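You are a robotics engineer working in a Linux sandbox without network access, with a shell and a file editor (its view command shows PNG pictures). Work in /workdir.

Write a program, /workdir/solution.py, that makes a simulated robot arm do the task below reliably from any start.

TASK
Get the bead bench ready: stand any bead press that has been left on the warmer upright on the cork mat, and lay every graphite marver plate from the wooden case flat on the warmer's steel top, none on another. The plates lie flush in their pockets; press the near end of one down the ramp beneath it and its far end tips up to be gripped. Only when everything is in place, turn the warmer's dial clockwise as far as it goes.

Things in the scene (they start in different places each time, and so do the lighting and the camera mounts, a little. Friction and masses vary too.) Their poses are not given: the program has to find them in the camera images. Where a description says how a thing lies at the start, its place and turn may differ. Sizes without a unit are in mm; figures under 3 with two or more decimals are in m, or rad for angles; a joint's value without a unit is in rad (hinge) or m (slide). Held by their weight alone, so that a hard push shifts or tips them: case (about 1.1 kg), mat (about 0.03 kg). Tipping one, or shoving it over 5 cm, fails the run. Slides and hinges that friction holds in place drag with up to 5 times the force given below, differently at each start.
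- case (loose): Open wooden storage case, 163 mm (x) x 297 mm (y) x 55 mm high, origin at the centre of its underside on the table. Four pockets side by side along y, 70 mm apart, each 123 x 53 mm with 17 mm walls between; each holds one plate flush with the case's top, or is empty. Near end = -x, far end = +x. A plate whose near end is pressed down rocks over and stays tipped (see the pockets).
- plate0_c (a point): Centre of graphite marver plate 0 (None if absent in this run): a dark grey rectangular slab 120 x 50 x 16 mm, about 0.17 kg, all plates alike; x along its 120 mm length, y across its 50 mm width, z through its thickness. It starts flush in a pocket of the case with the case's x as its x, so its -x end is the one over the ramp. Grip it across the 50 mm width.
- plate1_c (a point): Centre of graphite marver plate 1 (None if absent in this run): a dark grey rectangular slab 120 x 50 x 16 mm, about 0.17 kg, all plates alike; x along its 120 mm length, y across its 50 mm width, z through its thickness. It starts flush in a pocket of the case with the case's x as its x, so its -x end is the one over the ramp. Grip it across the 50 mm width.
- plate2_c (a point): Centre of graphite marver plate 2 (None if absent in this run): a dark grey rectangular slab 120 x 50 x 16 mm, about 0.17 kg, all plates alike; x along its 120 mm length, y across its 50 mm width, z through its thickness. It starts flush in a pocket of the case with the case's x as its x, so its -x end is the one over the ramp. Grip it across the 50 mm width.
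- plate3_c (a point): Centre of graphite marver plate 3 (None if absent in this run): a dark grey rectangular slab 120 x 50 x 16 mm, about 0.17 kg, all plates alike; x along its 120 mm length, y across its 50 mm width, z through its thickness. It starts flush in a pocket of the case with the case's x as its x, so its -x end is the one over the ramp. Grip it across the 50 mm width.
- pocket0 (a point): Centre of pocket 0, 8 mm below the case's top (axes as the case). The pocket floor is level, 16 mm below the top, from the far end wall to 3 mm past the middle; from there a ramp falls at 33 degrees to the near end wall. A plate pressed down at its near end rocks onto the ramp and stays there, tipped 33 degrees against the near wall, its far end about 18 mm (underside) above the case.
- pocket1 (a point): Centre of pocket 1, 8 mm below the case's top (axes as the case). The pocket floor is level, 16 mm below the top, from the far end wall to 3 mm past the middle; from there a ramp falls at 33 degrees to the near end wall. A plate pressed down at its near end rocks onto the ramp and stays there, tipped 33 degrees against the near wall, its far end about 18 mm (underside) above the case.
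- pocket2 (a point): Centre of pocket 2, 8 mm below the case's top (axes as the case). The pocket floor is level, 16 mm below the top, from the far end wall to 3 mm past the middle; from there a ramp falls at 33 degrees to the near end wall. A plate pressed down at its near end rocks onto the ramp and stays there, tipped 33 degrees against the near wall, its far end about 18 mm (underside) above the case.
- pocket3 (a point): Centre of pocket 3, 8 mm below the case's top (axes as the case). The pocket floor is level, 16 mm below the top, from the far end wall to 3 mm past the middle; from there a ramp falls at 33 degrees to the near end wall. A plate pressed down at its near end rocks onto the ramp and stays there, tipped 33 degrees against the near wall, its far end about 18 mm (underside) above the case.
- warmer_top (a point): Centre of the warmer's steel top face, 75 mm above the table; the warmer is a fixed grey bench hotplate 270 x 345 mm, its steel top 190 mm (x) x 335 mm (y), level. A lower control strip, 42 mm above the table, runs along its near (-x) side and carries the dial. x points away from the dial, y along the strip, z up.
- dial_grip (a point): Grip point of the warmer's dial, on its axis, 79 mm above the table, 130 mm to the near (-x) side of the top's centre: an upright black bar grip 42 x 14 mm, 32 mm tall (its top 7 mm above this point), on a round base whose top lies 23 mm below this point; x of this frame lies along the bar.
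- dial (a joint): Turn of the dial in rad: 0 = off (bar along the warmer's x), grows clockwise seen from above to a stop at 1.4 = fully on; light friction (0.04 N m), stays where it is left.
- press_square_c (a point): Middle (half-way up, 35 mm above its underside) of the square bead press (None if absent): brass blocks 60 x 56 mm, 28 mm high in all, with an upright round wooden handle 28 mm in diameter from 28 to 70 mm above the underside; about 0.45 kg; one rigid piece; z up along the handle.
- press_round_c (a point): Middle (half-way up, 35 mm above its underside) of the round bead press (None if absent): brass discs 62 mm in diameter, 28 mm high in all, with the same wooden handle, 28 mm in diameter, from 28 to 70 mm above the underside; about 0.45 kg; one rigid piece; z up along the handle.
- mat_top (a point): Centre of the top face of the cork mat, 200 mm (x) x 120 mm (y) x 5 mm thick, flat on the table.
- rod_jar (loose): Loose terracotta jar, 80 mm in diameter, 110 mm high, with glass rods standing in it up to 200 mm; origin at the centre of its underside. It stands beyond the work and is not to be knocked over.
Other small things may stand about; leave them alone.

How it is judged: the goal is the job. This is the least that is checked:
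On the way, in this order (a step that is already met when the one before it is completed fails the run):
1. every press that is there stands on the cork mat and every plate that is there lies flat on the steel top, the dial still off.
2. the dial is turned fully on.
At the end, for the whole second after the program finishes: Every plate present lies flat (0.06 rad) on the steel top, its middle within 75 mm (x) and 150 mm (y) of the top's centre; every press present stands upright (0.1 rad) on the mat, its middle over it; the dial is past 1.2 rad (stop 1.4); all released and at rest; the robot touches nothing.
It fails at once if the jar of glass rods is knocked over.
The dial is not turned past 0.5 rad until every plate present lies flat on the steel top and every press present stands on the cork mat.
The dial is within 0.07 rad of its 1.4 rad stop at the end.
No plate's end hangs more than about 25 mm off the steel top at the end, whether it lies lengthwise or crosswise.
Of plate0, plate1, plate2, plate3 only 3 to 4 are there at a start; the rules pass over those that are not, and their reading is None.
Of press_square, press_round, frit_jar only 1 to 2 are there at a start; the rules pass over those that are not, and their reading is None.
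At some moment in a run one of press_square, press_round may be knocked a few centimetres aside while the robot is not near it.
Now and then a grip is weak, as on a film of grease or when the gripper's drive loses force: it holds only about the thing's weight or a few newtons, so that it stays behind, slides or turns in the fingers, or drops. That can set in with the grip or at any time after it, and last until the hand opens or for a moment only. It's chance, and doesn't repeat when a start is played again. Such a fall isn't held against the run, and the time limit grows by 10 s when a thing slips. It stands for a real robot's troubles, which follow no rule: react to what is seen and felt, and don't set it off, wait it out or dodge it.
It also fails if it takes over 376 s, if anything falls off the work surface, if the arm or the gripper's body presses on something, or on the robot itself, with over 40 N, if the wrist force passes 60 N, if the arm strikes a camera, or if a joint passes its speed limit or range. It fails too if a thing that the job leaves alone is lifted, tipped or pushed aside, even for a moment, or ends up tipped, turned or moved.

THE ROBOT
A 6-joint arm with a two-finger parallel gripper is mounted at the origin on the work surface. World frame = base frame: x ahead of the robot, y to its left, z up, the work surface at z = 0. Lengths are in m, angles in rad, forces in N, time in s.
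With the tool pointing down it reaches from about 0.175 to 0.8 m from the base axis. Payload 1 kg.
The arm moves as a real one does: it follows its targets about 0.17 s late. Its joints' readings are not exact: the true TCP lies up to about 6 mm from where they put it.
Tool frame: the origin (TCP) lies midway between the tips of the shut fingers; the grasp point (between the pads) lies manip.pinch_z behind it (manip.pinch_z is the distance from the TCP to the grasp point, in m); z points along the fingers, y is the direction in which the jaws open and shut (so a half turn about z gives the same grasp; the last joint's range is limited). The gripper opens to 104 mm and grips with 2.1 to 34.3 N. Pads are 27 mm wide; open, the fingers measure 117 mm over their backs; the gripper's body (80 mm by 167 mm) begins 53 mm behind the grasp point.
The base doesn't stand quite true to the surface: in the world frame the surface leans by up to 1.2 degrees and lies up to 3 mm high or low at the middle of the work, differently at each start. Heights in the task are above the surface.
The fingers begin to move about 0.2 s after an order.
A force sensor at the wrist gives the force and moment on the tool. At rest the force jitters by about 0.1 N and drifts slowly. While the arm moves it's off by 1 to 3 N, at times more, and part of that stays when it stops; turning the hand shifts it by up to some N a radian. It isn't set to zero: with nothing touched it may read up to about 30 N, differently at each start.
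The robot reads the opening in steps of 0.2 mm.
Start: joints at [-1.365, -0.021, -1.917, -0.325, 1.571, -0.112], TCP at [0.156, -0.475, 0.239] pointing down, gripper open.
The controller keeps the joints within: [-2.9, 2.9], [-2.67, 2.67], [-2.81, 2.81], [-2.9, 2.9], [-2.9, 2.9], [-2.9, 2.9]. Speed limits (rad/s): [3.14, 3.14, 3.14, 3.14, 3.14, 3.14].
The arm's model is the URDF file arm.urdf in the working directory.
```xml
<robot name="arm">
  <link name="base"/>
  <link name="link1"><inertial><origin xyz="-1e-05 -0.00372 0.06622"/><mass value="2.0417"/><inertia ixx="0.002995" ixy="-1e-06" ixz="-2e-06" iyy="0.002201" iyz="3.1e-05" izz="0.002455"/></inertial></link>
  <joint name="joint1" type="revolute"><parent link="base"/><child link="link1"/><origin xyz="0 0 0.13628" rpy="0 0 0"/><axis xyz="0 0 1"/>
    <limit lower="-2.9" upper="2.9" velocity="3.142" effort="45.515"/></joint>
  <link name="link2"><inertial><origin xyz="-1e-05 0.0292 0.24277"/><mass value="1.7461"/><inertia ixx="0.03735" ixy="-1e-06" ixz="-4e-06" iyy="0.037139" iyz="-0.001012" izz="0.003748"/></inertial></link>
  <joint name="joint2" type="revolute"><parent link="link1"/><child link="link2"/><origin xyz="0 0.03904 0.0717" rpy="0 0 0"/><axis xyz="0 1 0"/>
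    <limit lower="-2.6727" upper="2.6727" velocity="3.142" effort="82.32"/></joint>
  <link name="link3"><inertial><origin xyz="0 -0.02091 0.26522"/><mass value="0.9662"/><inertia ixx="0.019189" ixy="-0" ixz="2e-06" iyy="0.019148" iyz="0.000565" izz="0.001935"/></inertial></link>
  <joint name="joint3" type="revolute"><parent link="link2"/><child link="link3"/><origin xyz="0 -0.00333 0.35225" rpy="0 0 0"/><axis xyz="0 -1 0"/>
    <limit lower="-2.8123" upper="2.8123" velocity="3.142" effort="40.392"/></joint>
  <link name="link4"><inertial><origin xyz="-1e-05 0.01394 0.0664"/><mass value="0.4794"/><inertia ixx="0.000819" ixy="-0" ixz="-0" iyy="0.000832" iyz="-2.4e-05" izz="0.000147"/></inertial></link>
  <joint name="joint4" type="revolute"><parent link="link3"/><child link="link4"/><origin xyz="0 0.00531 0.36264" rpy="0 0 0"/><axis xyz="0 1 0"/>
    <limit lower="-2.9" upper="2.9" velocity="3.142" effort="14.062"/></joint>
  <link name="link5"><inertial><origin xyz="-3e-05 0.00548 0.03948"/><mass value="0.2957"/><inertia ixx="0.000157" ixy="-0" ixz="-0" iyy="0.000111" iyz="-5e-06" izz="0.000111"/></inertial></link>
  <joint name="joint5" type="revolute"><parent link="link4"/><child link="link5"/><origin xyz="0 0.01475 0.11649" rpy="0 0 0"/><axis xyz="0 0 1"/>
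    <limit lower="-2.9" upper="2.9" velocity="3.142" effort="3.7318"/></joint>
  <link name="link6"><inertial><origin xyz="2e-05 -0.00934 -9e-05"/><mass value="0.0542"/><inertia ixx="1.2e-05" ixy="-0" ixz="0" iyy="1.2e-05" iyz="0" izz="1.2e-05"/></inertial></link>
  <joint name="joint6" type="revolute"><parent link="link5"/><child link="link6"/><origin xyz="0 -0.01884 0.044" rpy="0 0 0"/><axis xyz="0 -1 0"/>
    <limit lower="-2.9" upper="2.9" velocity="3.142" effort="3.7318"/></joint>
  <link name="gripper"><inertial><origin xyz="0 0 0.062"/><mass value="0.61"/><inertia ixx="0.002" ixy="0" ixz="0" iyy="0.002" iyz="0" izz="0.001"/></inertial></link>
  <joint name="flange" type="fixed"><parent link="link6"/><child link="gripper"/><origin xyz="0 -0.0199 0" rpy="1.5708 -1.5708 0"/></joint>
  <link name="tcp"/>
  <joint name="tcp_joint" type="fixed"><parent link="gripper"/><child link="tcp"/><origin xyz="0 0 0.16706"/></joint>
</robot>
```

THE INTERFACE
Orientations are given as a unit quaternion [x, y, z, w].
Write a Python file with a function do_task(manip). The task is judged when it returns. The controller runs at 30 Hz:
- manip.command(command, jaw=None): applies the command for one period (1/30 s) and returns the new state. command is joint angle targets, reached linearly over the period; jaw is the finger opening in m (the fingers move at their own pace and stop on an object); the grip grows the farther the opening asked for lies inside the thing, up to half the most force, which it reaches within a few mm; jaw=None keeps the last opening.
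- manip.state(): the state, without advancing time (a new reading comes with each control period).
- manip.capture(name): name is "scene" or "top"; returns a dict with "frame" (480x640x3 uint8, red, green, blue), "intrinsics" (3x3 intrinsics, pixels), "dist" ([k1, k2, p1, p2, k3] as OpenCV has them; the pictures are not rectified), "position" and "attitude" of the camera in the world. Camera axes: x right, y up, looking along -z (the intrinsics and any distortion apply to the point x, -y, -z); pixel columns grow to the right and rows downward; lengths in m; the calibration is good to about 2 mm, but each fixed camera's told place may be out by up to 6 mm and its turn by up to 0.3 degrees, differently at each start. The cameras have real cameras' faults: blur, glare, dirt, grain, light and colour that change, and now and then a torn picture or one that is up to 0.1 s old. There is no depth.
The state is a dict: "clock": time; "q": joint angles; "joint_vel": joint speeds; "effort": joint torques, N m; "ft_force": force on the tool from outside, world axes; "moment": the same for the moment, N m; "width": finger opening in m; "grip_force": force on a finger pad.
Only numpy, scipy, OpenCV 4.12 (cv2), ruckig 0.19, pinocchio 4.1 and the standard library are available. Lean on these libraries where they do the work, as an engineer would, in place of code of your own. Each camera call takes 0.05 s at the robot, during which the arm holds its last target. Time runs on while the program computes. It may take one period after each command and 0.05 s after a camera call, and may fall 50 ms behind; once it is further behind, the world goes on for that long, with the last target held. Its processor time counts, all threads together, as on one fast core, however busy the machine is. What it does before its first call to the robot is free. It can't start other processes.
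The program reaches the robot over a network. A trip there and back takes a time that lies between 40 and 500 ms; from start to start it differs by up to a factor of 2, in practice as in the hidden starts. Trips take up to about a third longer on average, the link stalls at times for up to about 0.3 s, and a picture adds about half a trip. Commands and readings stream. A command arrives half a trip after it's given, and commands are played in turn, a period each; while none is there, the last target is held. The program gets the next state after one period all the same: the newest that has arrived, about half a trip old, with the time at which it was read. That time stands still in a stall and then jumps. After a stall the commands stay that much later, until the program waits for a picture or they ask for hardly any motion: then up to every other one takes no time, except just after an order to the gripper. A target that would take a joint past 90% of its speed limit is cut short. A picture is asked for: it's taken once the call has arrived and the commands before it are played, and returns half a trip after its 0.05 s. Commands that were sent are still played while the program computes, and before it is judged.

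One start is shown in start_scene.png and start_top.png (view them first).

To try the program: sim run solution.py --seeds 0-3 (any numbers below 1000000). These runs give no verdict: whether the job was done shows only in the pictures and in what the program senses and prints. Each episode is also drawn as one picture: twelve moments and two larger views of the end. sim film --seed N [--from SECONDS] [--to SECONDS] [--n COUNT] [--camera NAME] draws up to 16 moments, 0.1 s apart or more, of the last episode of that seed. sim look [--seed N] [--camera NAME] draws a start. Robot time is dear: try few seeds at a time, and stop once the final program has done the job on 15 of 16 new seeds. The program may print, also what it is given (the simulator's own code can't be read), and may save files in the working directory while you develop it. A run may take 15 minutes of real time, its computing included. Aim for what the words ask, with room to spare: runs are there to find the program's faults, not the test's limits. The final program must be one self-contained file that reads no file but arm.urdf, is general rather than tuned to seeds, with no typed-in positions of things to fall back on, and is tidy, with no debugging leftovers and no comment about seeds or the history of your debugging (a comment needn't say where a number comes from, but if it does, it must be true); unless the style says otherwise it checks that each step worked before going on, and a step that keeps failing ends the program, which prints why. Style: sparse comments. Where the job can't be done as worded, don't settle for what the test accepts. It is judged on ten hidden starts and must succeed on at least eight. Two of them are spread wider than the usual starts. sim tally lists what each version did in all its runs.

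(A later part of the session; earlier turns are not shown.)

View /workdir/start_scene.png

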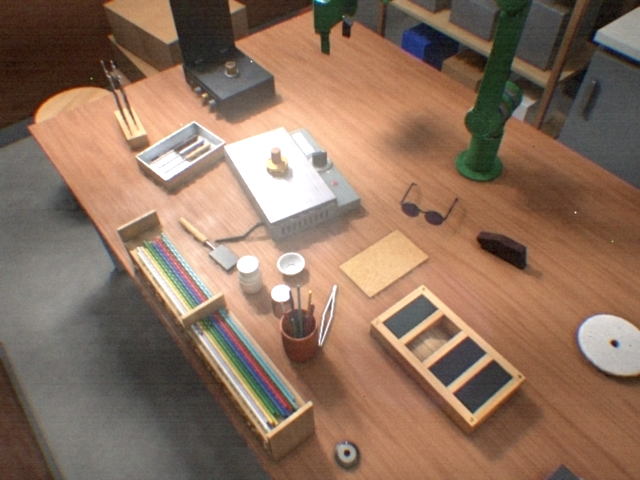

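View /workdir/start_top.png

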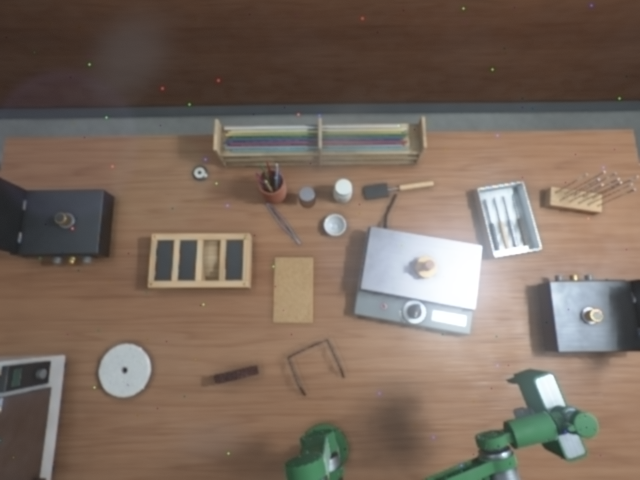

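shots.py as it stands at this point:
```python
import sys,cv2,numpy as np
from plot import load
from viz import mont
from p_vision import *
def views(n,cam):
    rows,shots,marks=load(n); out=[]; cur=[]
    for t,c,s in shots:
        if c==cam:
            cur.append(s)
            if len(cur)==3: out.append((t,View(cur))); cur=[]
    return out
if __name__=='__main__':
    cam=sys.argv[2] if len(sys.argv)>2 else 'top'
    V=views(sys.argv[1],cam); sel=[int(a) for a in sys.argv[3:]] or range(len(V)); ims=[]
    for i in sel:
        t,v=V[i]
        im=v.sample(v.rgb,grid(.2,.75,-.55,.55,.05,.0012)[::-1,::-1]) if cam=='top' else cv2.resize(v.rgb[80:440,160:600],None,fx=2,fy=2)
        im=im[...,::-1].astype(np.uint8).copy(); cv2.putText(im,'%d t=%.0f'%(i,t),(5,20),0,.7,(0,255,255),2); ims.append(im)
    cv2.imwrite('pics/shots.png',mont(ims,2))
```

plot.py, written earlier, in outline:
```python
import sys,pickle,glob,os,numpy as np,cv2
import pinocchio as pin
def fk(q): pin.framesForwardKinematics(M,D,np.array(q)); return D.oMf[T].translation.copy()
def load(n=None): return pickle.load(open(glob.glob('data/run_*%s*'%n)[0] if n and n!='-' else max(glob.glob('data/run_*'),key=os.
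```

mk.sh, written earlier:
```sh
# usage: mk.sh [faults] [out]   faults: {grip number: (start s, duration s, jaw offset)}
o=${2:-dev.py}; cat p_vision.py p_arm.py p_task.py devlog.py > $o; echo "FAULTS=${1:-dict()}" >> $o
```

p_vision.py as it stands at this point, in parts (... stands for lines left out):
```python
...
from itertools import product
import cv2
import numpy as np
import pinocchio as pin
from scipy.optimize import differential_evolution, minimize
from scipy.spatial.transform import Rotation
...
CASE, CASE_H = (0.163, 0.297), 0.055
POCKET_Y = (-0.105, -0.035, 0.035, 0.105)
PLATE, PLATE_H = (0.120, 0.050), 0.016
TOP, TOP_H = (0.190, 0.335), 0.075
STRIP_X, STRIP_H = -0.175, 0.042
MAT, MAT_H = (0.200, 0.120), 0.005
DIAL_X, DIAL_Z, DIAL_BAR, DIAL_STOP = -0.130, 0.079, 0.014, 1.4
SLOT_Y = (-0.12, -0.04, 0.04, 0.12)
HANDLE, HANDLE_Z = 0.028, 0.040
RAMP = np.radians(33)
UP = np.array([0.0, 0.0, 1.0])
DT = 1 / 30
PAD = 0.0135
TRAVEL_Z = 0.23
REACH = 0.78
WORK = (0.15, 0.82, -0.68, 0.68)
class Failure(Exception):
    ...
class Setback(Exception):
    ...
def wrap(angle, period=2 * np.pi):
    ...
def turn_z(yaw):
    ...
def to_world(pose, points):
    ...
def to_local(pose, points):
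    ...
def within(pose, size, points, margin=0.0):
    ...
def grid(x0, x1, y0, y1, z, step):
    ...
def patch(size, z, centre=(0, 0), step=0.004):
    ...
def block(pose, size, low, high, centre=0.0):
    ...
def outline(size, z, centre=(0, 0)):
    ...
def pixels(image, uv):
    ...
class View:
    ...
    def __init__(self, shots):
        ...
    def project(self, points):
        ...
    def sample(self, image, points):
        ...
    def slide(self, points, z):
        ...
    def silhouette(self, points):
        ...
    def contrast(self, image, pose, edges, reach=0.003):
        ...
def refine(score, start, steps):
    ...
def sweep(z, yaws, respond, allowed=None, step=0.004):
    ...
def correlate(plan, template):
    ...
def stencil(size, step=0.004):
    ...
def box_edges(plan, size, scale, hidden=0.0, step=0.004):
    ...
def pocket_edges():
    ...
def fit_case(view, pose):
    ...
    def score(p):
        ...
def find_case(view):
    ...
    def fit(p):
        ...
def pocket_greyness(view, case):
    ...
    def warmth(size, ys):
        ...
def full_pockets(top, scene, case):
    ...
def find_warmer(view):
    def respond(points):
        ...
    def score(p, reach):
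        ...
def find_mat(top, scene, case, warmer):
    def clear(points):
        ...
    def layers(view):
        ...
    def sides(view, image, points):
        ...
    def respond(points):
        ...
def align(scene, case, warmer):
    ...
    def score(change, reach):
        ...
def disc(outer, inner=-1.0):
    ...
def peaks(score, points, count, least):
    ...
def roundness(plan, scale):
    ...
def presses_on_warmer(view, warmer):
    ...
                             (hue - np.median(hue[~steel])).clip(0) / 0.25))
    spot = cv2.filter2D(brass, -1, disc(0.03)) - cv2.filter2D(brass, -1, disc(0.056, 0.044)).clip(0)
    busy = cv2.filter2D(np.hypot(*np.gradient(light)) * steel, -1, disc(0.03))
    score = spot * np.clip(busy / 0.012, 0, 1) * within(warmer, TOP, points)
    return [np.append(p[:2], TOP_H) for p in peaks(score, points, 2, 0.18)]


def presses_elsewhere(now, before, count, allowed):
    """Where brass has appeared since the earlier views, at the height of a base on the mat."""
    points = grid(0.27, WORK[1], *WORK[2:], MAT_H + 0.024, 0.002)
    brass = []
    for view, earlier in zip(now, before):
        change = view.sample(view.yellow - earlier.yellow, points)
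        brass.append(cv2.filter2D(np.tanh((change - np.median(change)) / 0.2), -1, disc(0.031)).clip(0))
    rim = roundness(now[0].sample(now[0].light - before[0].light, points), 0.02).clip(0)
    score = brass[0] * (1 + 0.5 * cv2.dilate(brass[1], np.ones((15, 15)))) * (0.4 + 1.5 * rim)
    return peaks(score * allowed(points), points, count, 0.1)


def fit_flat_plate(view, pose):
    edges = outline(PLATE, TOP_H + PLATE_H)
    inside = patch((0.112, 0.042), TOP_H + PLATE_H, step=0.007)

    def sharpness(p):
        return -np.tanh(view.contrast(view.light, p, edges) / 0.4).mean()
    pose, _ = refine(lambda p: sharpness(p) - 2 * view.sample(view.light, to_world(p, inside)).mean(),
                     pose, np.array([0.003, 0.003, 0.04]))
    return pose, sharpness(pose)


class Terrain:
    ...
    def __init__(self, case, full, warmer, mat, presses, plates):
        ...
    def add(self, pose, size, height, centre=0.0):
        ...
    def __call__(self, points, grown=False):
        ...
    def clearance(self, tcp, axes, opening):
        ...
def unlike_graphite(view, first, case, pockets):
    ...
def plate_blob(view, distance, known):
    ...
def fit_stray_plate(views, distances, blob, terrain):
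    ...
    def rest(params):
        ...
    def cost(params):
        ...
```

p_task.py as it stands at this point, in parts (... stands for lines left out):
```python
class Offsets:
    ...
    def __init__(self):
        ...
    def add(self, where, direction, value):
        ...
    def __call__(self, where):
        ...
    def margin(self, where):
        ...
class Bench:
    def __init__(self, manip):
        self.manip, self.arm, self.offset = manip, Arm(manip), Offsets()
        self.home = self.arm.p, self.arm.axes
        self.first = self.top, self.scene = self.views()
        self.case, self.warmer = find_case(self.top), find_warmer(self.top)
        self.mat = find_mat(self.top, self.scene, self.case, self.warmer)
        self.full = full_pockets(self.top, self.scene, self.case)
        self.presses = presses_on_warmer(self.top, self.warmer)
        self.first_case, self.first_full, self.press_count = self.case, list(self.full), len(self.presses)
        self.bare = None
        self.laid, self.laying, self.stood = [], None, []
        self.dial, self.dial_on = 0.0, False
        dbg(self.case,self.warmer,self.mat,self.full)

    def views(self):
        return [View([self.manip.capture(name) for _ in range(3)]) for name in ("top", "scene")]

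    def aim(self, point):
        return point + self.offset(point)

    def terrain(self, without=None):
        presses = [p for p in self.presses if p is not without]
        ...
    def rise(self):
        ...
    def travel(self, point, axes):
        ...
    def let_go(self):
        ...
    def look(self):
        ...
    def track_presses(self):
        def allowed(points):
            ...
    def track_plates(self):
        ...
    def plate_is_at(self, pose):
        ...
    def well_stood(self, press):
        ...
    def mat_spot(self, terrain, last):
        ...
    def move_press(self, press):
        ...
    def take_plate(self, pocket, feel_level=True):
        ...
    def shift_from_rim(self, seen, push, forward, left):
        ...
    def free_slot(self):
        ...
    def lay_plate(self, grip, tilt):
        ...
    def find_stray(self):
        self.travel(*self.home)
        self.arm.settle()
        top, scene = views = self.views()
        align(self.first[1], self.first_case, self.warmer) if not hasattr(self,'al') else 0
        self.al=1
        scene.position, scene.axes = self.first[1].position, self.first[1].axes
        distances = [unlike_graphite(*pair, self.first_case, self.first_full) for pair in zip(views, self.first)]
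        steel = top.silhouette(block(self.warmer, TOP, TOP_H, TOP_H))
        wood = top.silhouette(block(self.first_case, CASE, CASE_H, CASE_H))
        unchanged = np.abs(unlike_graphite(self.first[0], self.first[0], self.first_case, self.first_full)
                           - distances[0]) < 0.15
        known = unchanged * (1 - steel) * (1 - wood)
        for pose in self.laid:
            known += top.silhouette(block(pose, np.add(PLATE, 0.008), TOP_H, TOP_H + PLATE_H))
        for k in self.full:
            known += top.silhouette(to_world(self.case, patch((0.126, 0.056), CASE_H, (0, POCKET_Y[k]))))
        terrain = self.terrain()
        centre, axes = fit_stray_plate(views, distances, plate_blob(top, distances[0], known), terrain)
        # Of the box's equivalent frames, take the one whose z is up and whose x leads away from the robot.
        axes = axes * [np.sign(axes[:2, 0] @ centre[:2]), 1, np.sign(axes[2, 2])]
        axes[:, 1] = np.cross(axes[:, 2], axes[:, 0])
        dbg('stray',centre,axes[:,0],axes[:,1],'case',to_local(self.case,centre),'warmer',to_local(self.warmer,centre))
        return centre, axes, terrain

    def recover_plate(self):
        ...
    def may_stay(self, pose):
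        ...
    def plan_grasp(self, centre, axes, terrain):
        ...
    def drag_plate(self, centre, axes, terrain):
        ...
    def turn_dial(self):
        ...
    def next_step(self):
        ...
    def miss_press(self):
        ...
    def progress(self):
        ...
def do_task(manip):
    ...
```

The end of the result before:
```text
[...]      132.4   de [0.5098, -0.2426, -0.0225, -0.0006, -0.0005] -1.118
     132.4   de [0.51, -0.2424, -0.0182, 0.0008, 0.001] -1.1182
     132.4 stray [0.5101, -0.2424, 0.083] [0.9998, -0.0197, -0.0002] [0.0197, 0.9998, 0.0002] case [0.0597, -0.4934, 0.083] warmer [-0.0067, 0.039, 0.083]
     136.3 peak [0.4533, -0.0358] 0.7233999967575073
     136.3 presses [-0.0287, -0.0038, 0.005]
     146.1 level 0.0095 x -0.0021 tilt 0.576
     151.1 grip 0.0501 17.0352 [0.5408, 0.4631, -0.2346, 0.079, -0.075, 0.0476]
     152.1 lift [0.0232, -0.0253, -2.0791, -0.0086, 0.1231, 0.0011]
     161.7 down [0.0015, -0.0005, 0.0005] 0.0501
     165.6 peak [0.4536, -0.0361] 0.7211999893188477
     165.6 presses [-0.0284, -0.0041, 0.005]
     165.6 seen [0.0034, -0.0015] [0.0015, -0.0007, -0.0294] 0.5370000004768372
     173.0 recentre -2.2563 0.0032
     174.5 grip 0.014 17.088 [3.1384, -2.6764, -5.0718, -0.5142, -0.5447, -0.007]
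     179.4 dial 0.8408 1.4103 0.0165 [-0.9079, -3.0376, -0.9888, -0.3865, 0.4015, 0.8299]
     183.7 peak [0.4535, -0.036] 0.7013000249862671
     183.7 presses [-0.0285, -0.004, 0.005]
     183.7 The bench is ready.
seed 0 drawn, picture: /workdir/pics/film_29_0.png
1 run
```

```bash
cd /workdir; python shots.py - top 1 2 3 5 7 8; sh mk.sh '{2:(2.0,.5,.004),3:(4.6,.5,.004),5:(0,9,.0001),7:(5.0,.5,.004)}'; sim run dev.py --seeds 1 | grep -v -e peak -e presses
```

View /workdir/pics/shots.png

```text
seed 1: ran (60.73 s, 2.73 s of it while the program computed)
  printed:
    data/run_1090071238.pkl
       0.0 pockets [0.9847000241279602, 1.0068999528884888, -0.03840000182390213, 1.0] [0.9722999930381775, 1.017300009727478, -0.9646999835968018, 1.0]
       0.0 [0.4133, -0.2977, -0.2923] [0.5113, 0.2769, -0.0469] [0.474, -0.004, 0.0] [0, 1, 3]
      12.2 grip 0.0276 17.1506 [0.2655, -0.3754, -0.1784, -0.0643, 0.0254, -0.0022]
      13.0 weight 4.0151
      18.9 press down [0.0012, 0.0, -0.0003] 0.0276
      32.2 level 0.0041 x 0.0079 tilt 0.576
      36.3 recentre 2.0261 0.0071
      38.3 grip 0.0501 17.0272 [0.4737, -0.3642, -0.2529, -0.0306, -0.0184, -0.017]
      39.4 lift [-0.0962, 0.4727, -1.5803, 0.0242, 0.0963, -0.0021]
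      41.5 moving a plate: the plate was dropped
      43.9 finding a press: a press is nowhere to be seen
      46.6 finding a press: a press is nowhere to be seen
      49.5 finding a press: a press is nowhere to be seen
      52.3 finding a press: a press is nowhere to be seen
      55.1 finding a press: a press is nowhere to be seen
      57.9 Stopped: finding a press keeps failing: a press is nowhere to be seen
seed 1 drawn, picture: /workdir/pics/film_30_1.png
1 run
```

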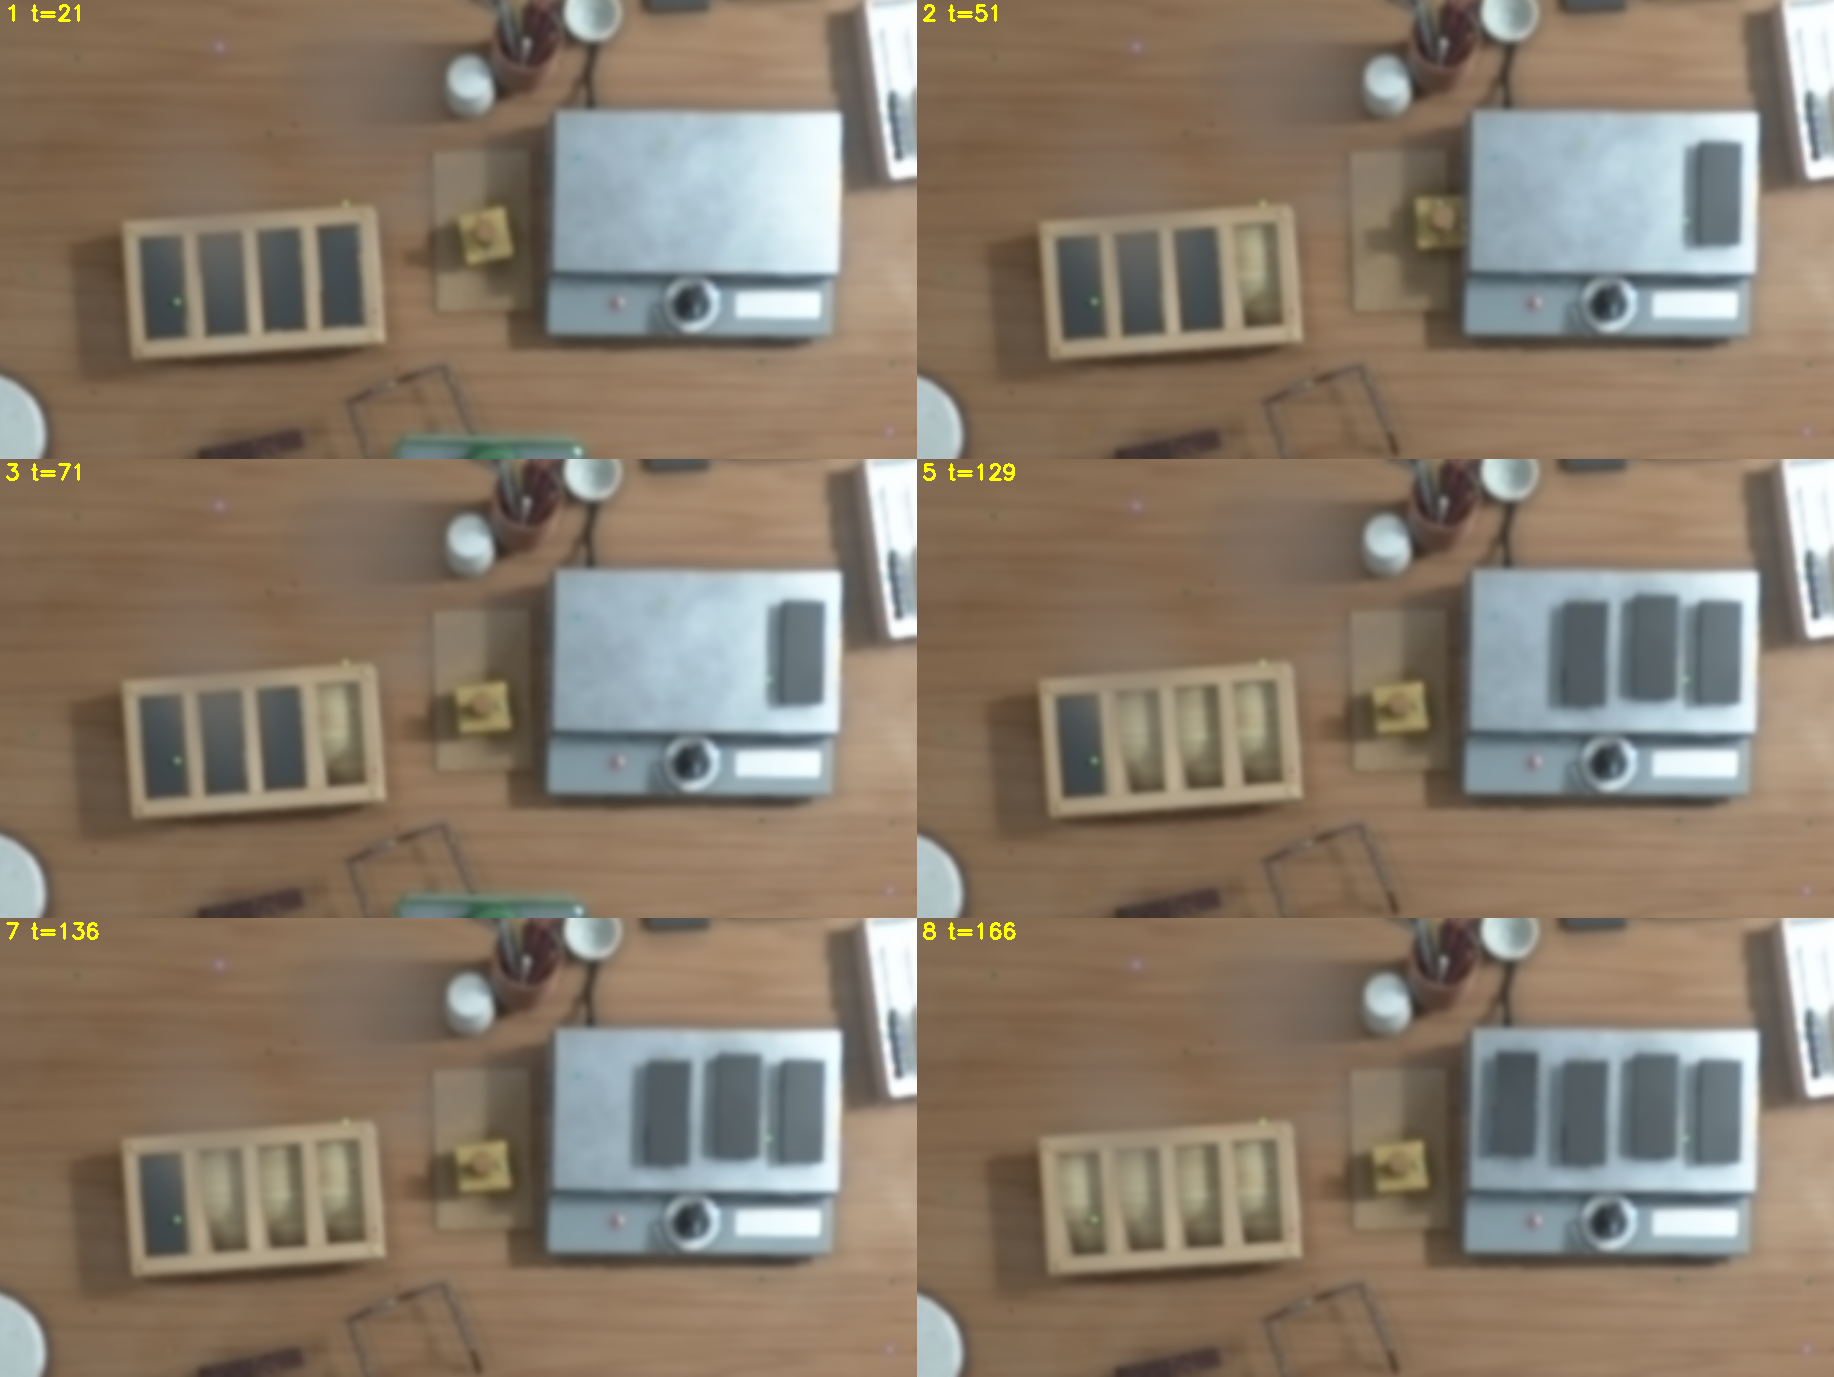

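```bash
cd /workdir; python shots.py - top 0 1 2 3; python -c "
from plot import load
for m in load()[2][:22]: print(m)"
```

View /workdir/pics/shots.png

```text
(0, 'pockets [0.9847000241279602, 1.0068999528884888, -0.03840000182390213, 1.0] [0.9722999930381775, 1.017300009727478, -0.9646999835968018, 1.0]')
(0, 'peak [0.4757, 0.2195] 0.8483999967575073')
(0, '[0.4133, -0.2977, -0.2923] [0.5113, 0.2769, -0.0469] [0.474, -0.004, 0.0] [0, 1, 3]')
(270, 'grip 0.0276 17.1506 [0.2655, -0.3754, -0.1784, -0.0643, 0.0254, -0.0022]')
(293, 'weight 4.0151')
(470, 'press down [0.0012, 0.0, -0.0003] 0.0276')
(581, 'peak [0.456, 0.0057] 0.20069999992847443')
(581, 'presses [-0.018, 0.0097, 0.005]')
(825, 'level 0.0041 x 0.0079 tilt 0.576')
(948, 'recentre 2.0261 0.0071')
(1008, 'grip 0.0501 17.0272 [0.4737, -0.3642, -0.2529, -0.0306, -0.0184, -0.017]')
(1039, 'lift [-0.0962, 0.4727, -1.5803, 0.0242, 0.0963, -0.0021]')
(1099, 'moving a plate: the plate was dropped')
(1171, 'presses')
(1171, 'finding a press: a press is nowhere to be seen')
(1212, 'presses')
(1212, 'finding a press: a press is nowhere to be seen')
(1253, 'presses')
(1253, 'finding a press: a press is nowhere to be seen')
(1294, 'presses')
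(1294, 'finding a press: a press is nowhere to be seen')
(1335, 'presses')
```

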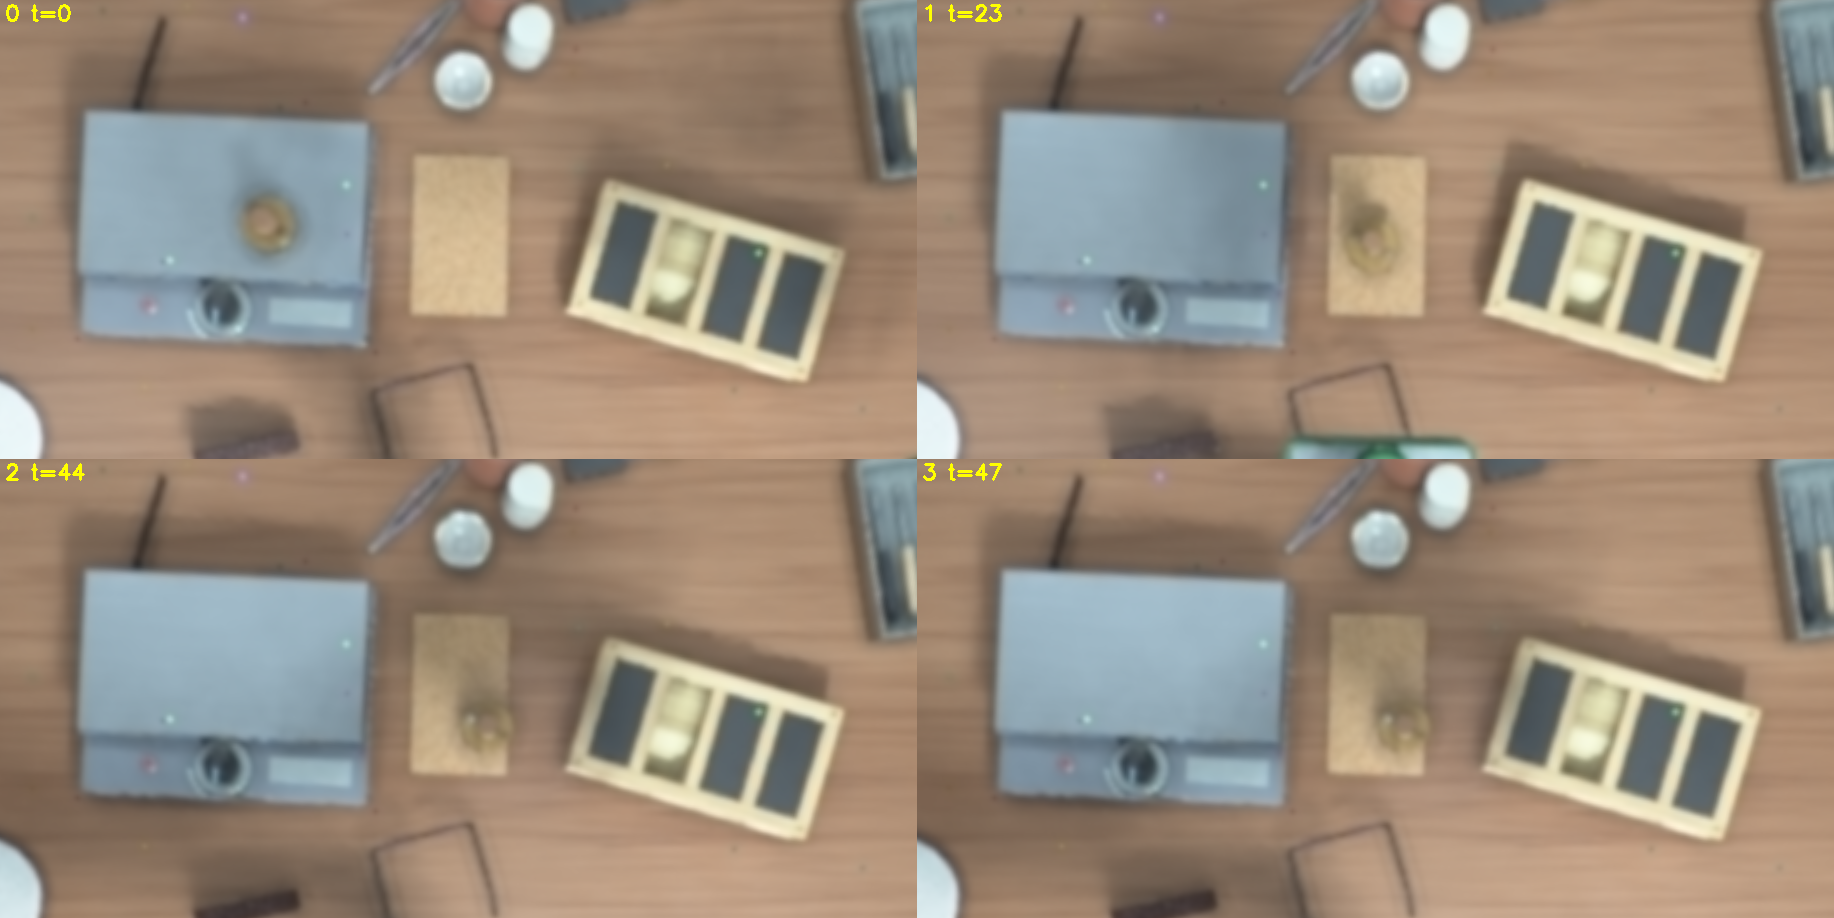

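```bash
cd /workdir; cat > t3.py <<'E'
import p_vision
from p_vision import *
from shots import views
p_vision.dbg=lambda *a:0
rows=[]
for n,k,(x,y) in[('1090071238',1,(.47,0)),('1090071238',2,(.47,0)),('740121100',2,(.48,-.03)),('9992356679',2,(.49,-.04))]:
  ims=[]
  T=views(n,'top');S=views(n,'scene');w=find_warmer(T[0][1]);c=find_case(T[0][1]);align(S[0][1],c,w);S[k][1].position,S[k][1].axes=S[0][1].position,S[0][1].axes
  for V in(T,S):
    v=V[k][1];r=V[0][1];P=grid(x-.15,x+.15,y-.11,y+.11,.025,.001)[::-1,::-1]
    ims.append(v.sample(v.rgb,P)[...,::-1].astype(np.uint8))
    for im,g in((v.light-r.light,300),(v.warm-r.warm,400),(v.yellow-r.yellow,500)):
        a=v.sample(im,P); ims.append(cv2.cvtColor(np.clip(128+(a-np.median(a))*g,0,255).astype(np.uint8),8))
  rows.append(np.hstack([a[:300,:220] for a in ims]))
cv2.imwrite('pics/z3.png',np.vstack(rows))
E
python t3.py
```

View /workdir/pics/z3.png

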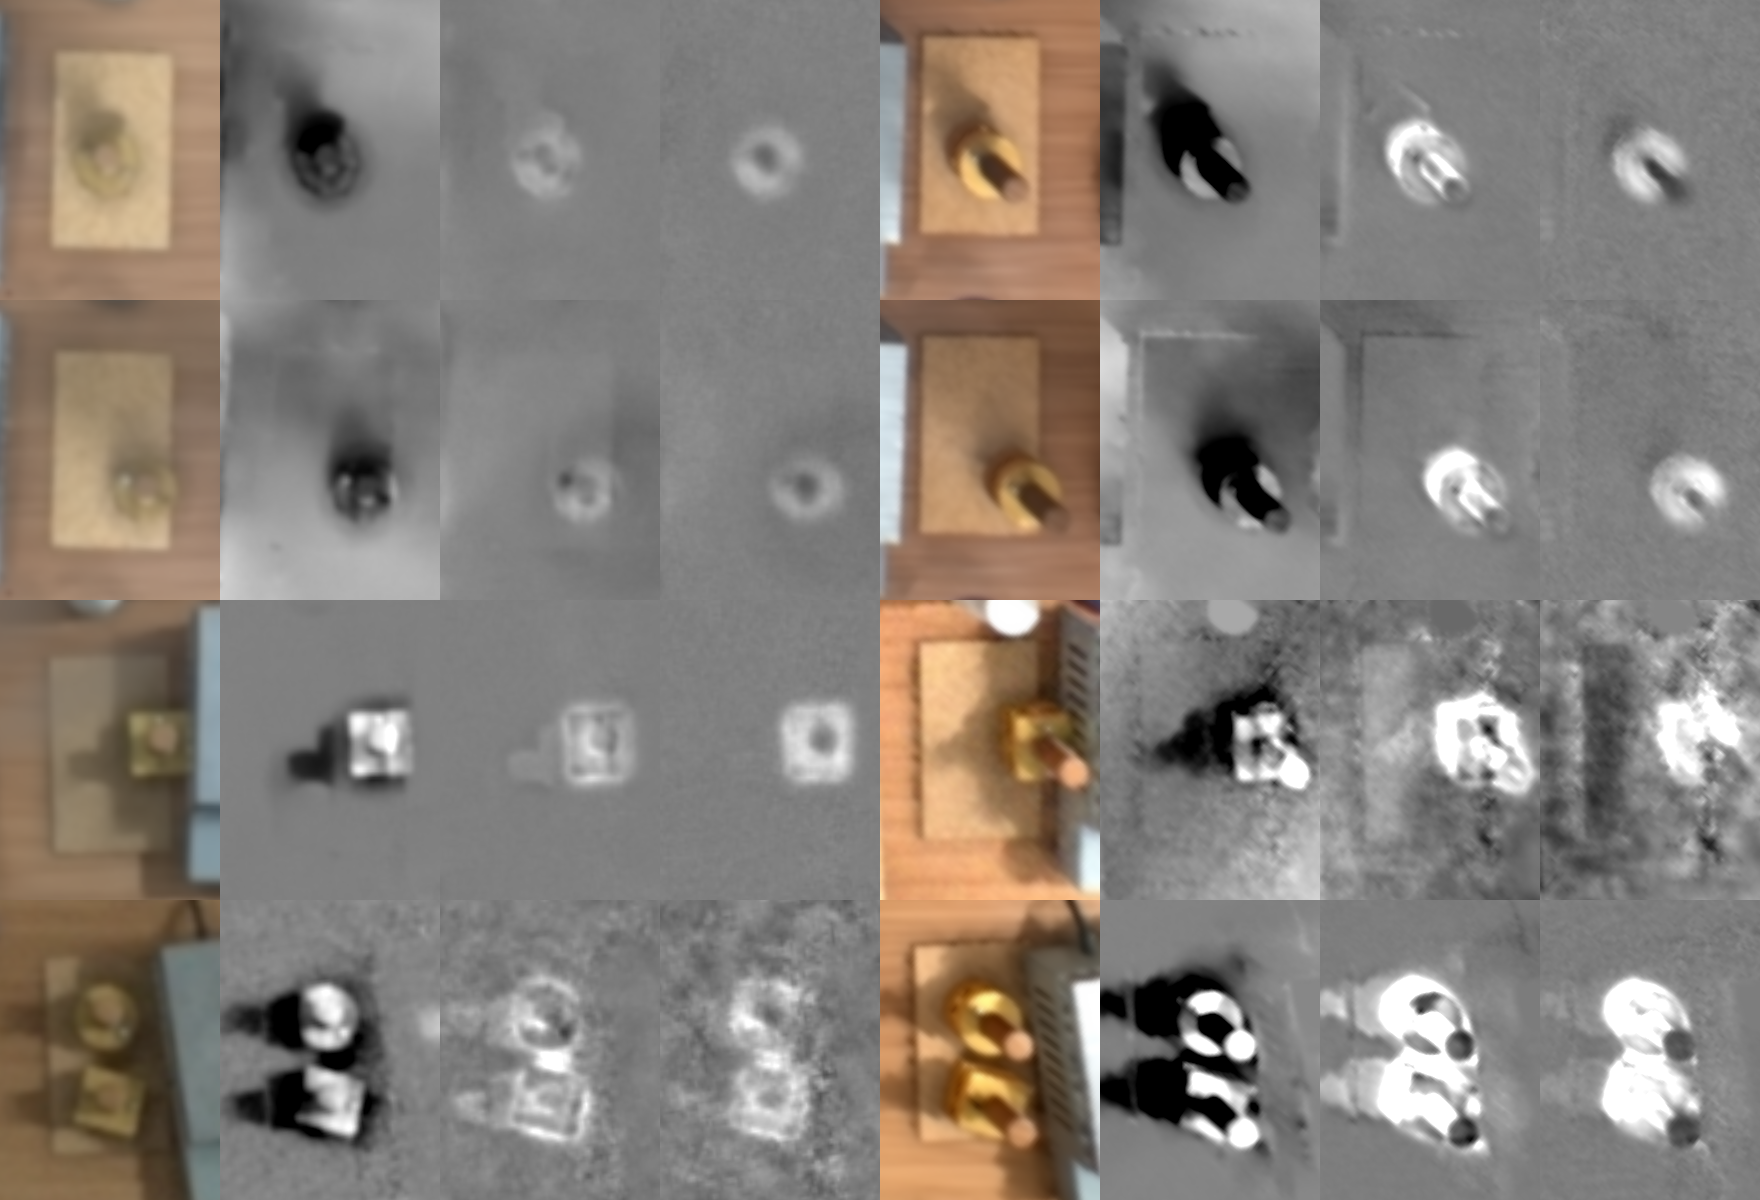

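```bash
cd /workdir; python - <<'E'
s=open('p_vision.py').read()
a=s.index("def presses_elsewhere"); b=s.index("def fit_flat_plate")
s=s[:a]+'''def likeness(plan, shape, floor):
    """Normalised correlation with a round shape, damped where the plan's contrast is below floor."""
    window = disc(0.044)
    shape = np.pad(shape, (len(window) - len(shape)) // 2)
    shape = shape - np.sum(shape * window)
    mean, square = cv2.filter2D(plan, -1, window), cv2.filter2D(plan * plan, -1, window)
    kernel = shape * window / np.sqrt(np.sum(shape ** 2 * window))
    return cv2.filter2D(plan, -1, kernel) / np.sqrt((square - mean ** 2).clip(0) + floor ** 2)


def presses_elsewhere(now, before, count, allowed):
    """Where brass has appeared since the earlier views, at the height of a base on the mat."""
    points = grid(0.27, WORK[1], *WORK[2:], MAT_H + 0.022, 0.002)
    (top, scene), (top0, scene0) = now, before
    hue = top.sample(top.yellow - top0.yellow, points)
    rim = roundness(top.sample(top.light - top0.light, points), 0.02)
    brass = scene.sample(scene.yellow + scene.warm - scene0.yellow - scene0.warm, points)
    score = likeness(hue, disc(0.032, 0.010), 0.015) + rim + 0.6 * likeness(brass, disc(0.034), 0.08)
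    return peaks(score * allowed(points), points, count, 0.5)


'''+s[b:]
open('p_vision.py','w').write(s)
s=open('p_task.py').read()
a=s.index("        align(self.first[1]"); b=s.index("        distances = [")
s=s[:a]+s[b:]
s=s.replace("        self.full = full_pockets","        align(self.scene, self.case, self.warmer)\n        self.full = full_pockets")
s=s.replace("        self.first = self.top, self.scene = self.views()","        self.first = self.top, self.scene = [self.view(name) for name in (\"top\", \"scene\")]")
s=s.replace('''    def views(self):
        return [View([self.manip.capture(name) for _ in range(3)]) for name in ("top", "scene")]
''','''    def view(self, name):
        return View([self.manip.capture(name) for _ in range(3)])

    def views(self):
        top, scene = self.view("top"), self.view("scene")
        scene.position, scene.axes = self.first[1].position, self.first[1].axes
        return top, scene
''')
open('p_task.py','w').write(s)
E
cat > t4.py <<'E'
import p_vision,sys
from p_vision import *
from shots import views
pk=p_vision.peaks
for n in sys.argv[1:]:
  p_vision.dbg=lambda *a:0
  T=views(n,'top');S=views(n,'scene');w=find_warmer(T[0][1]);c=find_case(T[0][1]);align(S[0][1],c,w);m=find_mat(T[0][1],S[0][1],c,w)
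  p_vision.dbg=lambda *a:print(to_local(m,[*a[1],0])[:2].round(3),'%.2f'%a[2],end=' | ')
  p_vision.peaks=lambda s,p,c,l:pk(s,p,3,.2)
  for k in range(1,min(len(T),len(S),6)):
    S[k][1].position,S[k][1].axes=S[0][1].position,S[0][1].axes;t=T[k][1];print(n,k,end=' ')
    presses_elsewhere([t,S[k][1]],[T[0][1],S[0][1]],2,lambda P:~within(c,CASE,t.slide(P,CASE_H),.015)&~within(w,TOP,t.slide(P,TOP_H),.012)&(np.linalg.norm(P[...,:2]-(m[:2]+w[:2])/2,axis=-1)<.4));print()
E
python t4.py 1090071238 740121100 9992356679 9992423321
```

```text
1090071238 1 [-0.011  0.011] 1.02 | [-0.1    0.169] 0.23 | [-0.083  0.239] 0.23 | 
1090071238 2 [-0.042 -0.029] 1.07 | [ 0.207 -0.   ] 0.57 | [-0.091  0.302] 0.33 | 
1090071238 3 [-0.042 -0.029] 1.07 | [0.208 0.   ] 0.56 | [-0.092  0.301] 0.35 | 
1090071238 4 [-0.042 -0.029] 1.06 | [0.208 0.   ] 0.54 | [-0.093  0.301] 0.31 | 
1090071238 5 [-0.042 -0.029] 1.07 | [0.206 0.001] 0.54 | [-0.089  0.302] 0.33 | 
740121100 1 [-0.009  0.004] 0.91 | [-0.032  0.052] 0.22 | [-0.086 -0.309] 0.21 | 
740121100 2 [ 0.019 -0.045] 0.83 | [ 0.015 -0.446] 0.27 | [ 0.205 -0.057] 0.25 | 
740121100 3 [-0.026  0.007] 1.00 | [ 0.012 -0.446] 0.24 | [-0.072 -0.24 ] 0.23 | 
740121100 4 [-0.026  0.005] 1.03 | [-0.085 -0.309] 0.25 | [ 0.23  -0.034] 0.23 | 
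740121100 5 [-0.026  0.007] 0.98 | [ 0.017 -0.447] 0.27 | [ 0.209 -0.063] 0.23 | 
9992356679 1 [0.034 0.   ] 1.20 | [-0.102 -0.05 ] 0.48 | [ 0.161 -0.418] 0.40 | 
9992356679 2 [0.04  0.004] 1.03 | [-0.059 -0.001] 0.77 | [0.251 0.184] 0.49 | 
9992356679 3 [0.017 0.044] 0.89 | [-0.056 -0.01 ] 0.80 | [-0.047  0.046] 0.49 | 
9992356679 4 [0.016 0.047] 0.99 | [-0.055 -0.003] 0.82 | [-0.047  0.046] 0.53 | 
9992356679 5 [0.016 0.043] 0.98 | [-0.053  0.001] 0.83 | [-0.19  -0.408] 0.50 | 
9992423321 1 [0.038 0.001] 1.03 | [-0.108  0.068] 0.29 | [-0.081 -0.124] 0.28 | 
9992423321 2 [-0.072  0.02 ] 1.48 | [0.038 0.001] 1.04 | [-0.073 -0.125] 0.34 | 
9992423321 3 [-0.072  0.02 ] 1.47 | [0.038 0.002] 0.99 | [-0.289  0.197] 0.47 | 
9992423321 4 [-0.072  0.02 ] 1.48 | [0.038 0.001] 1.00 | [-0.178  0.19 ] 0.40 | 
9992423321 5 [-0.072  0.02 ] 1.48 | [0.038 0.002] 0.99 | [-0.296  0.066] 0.55 |
```

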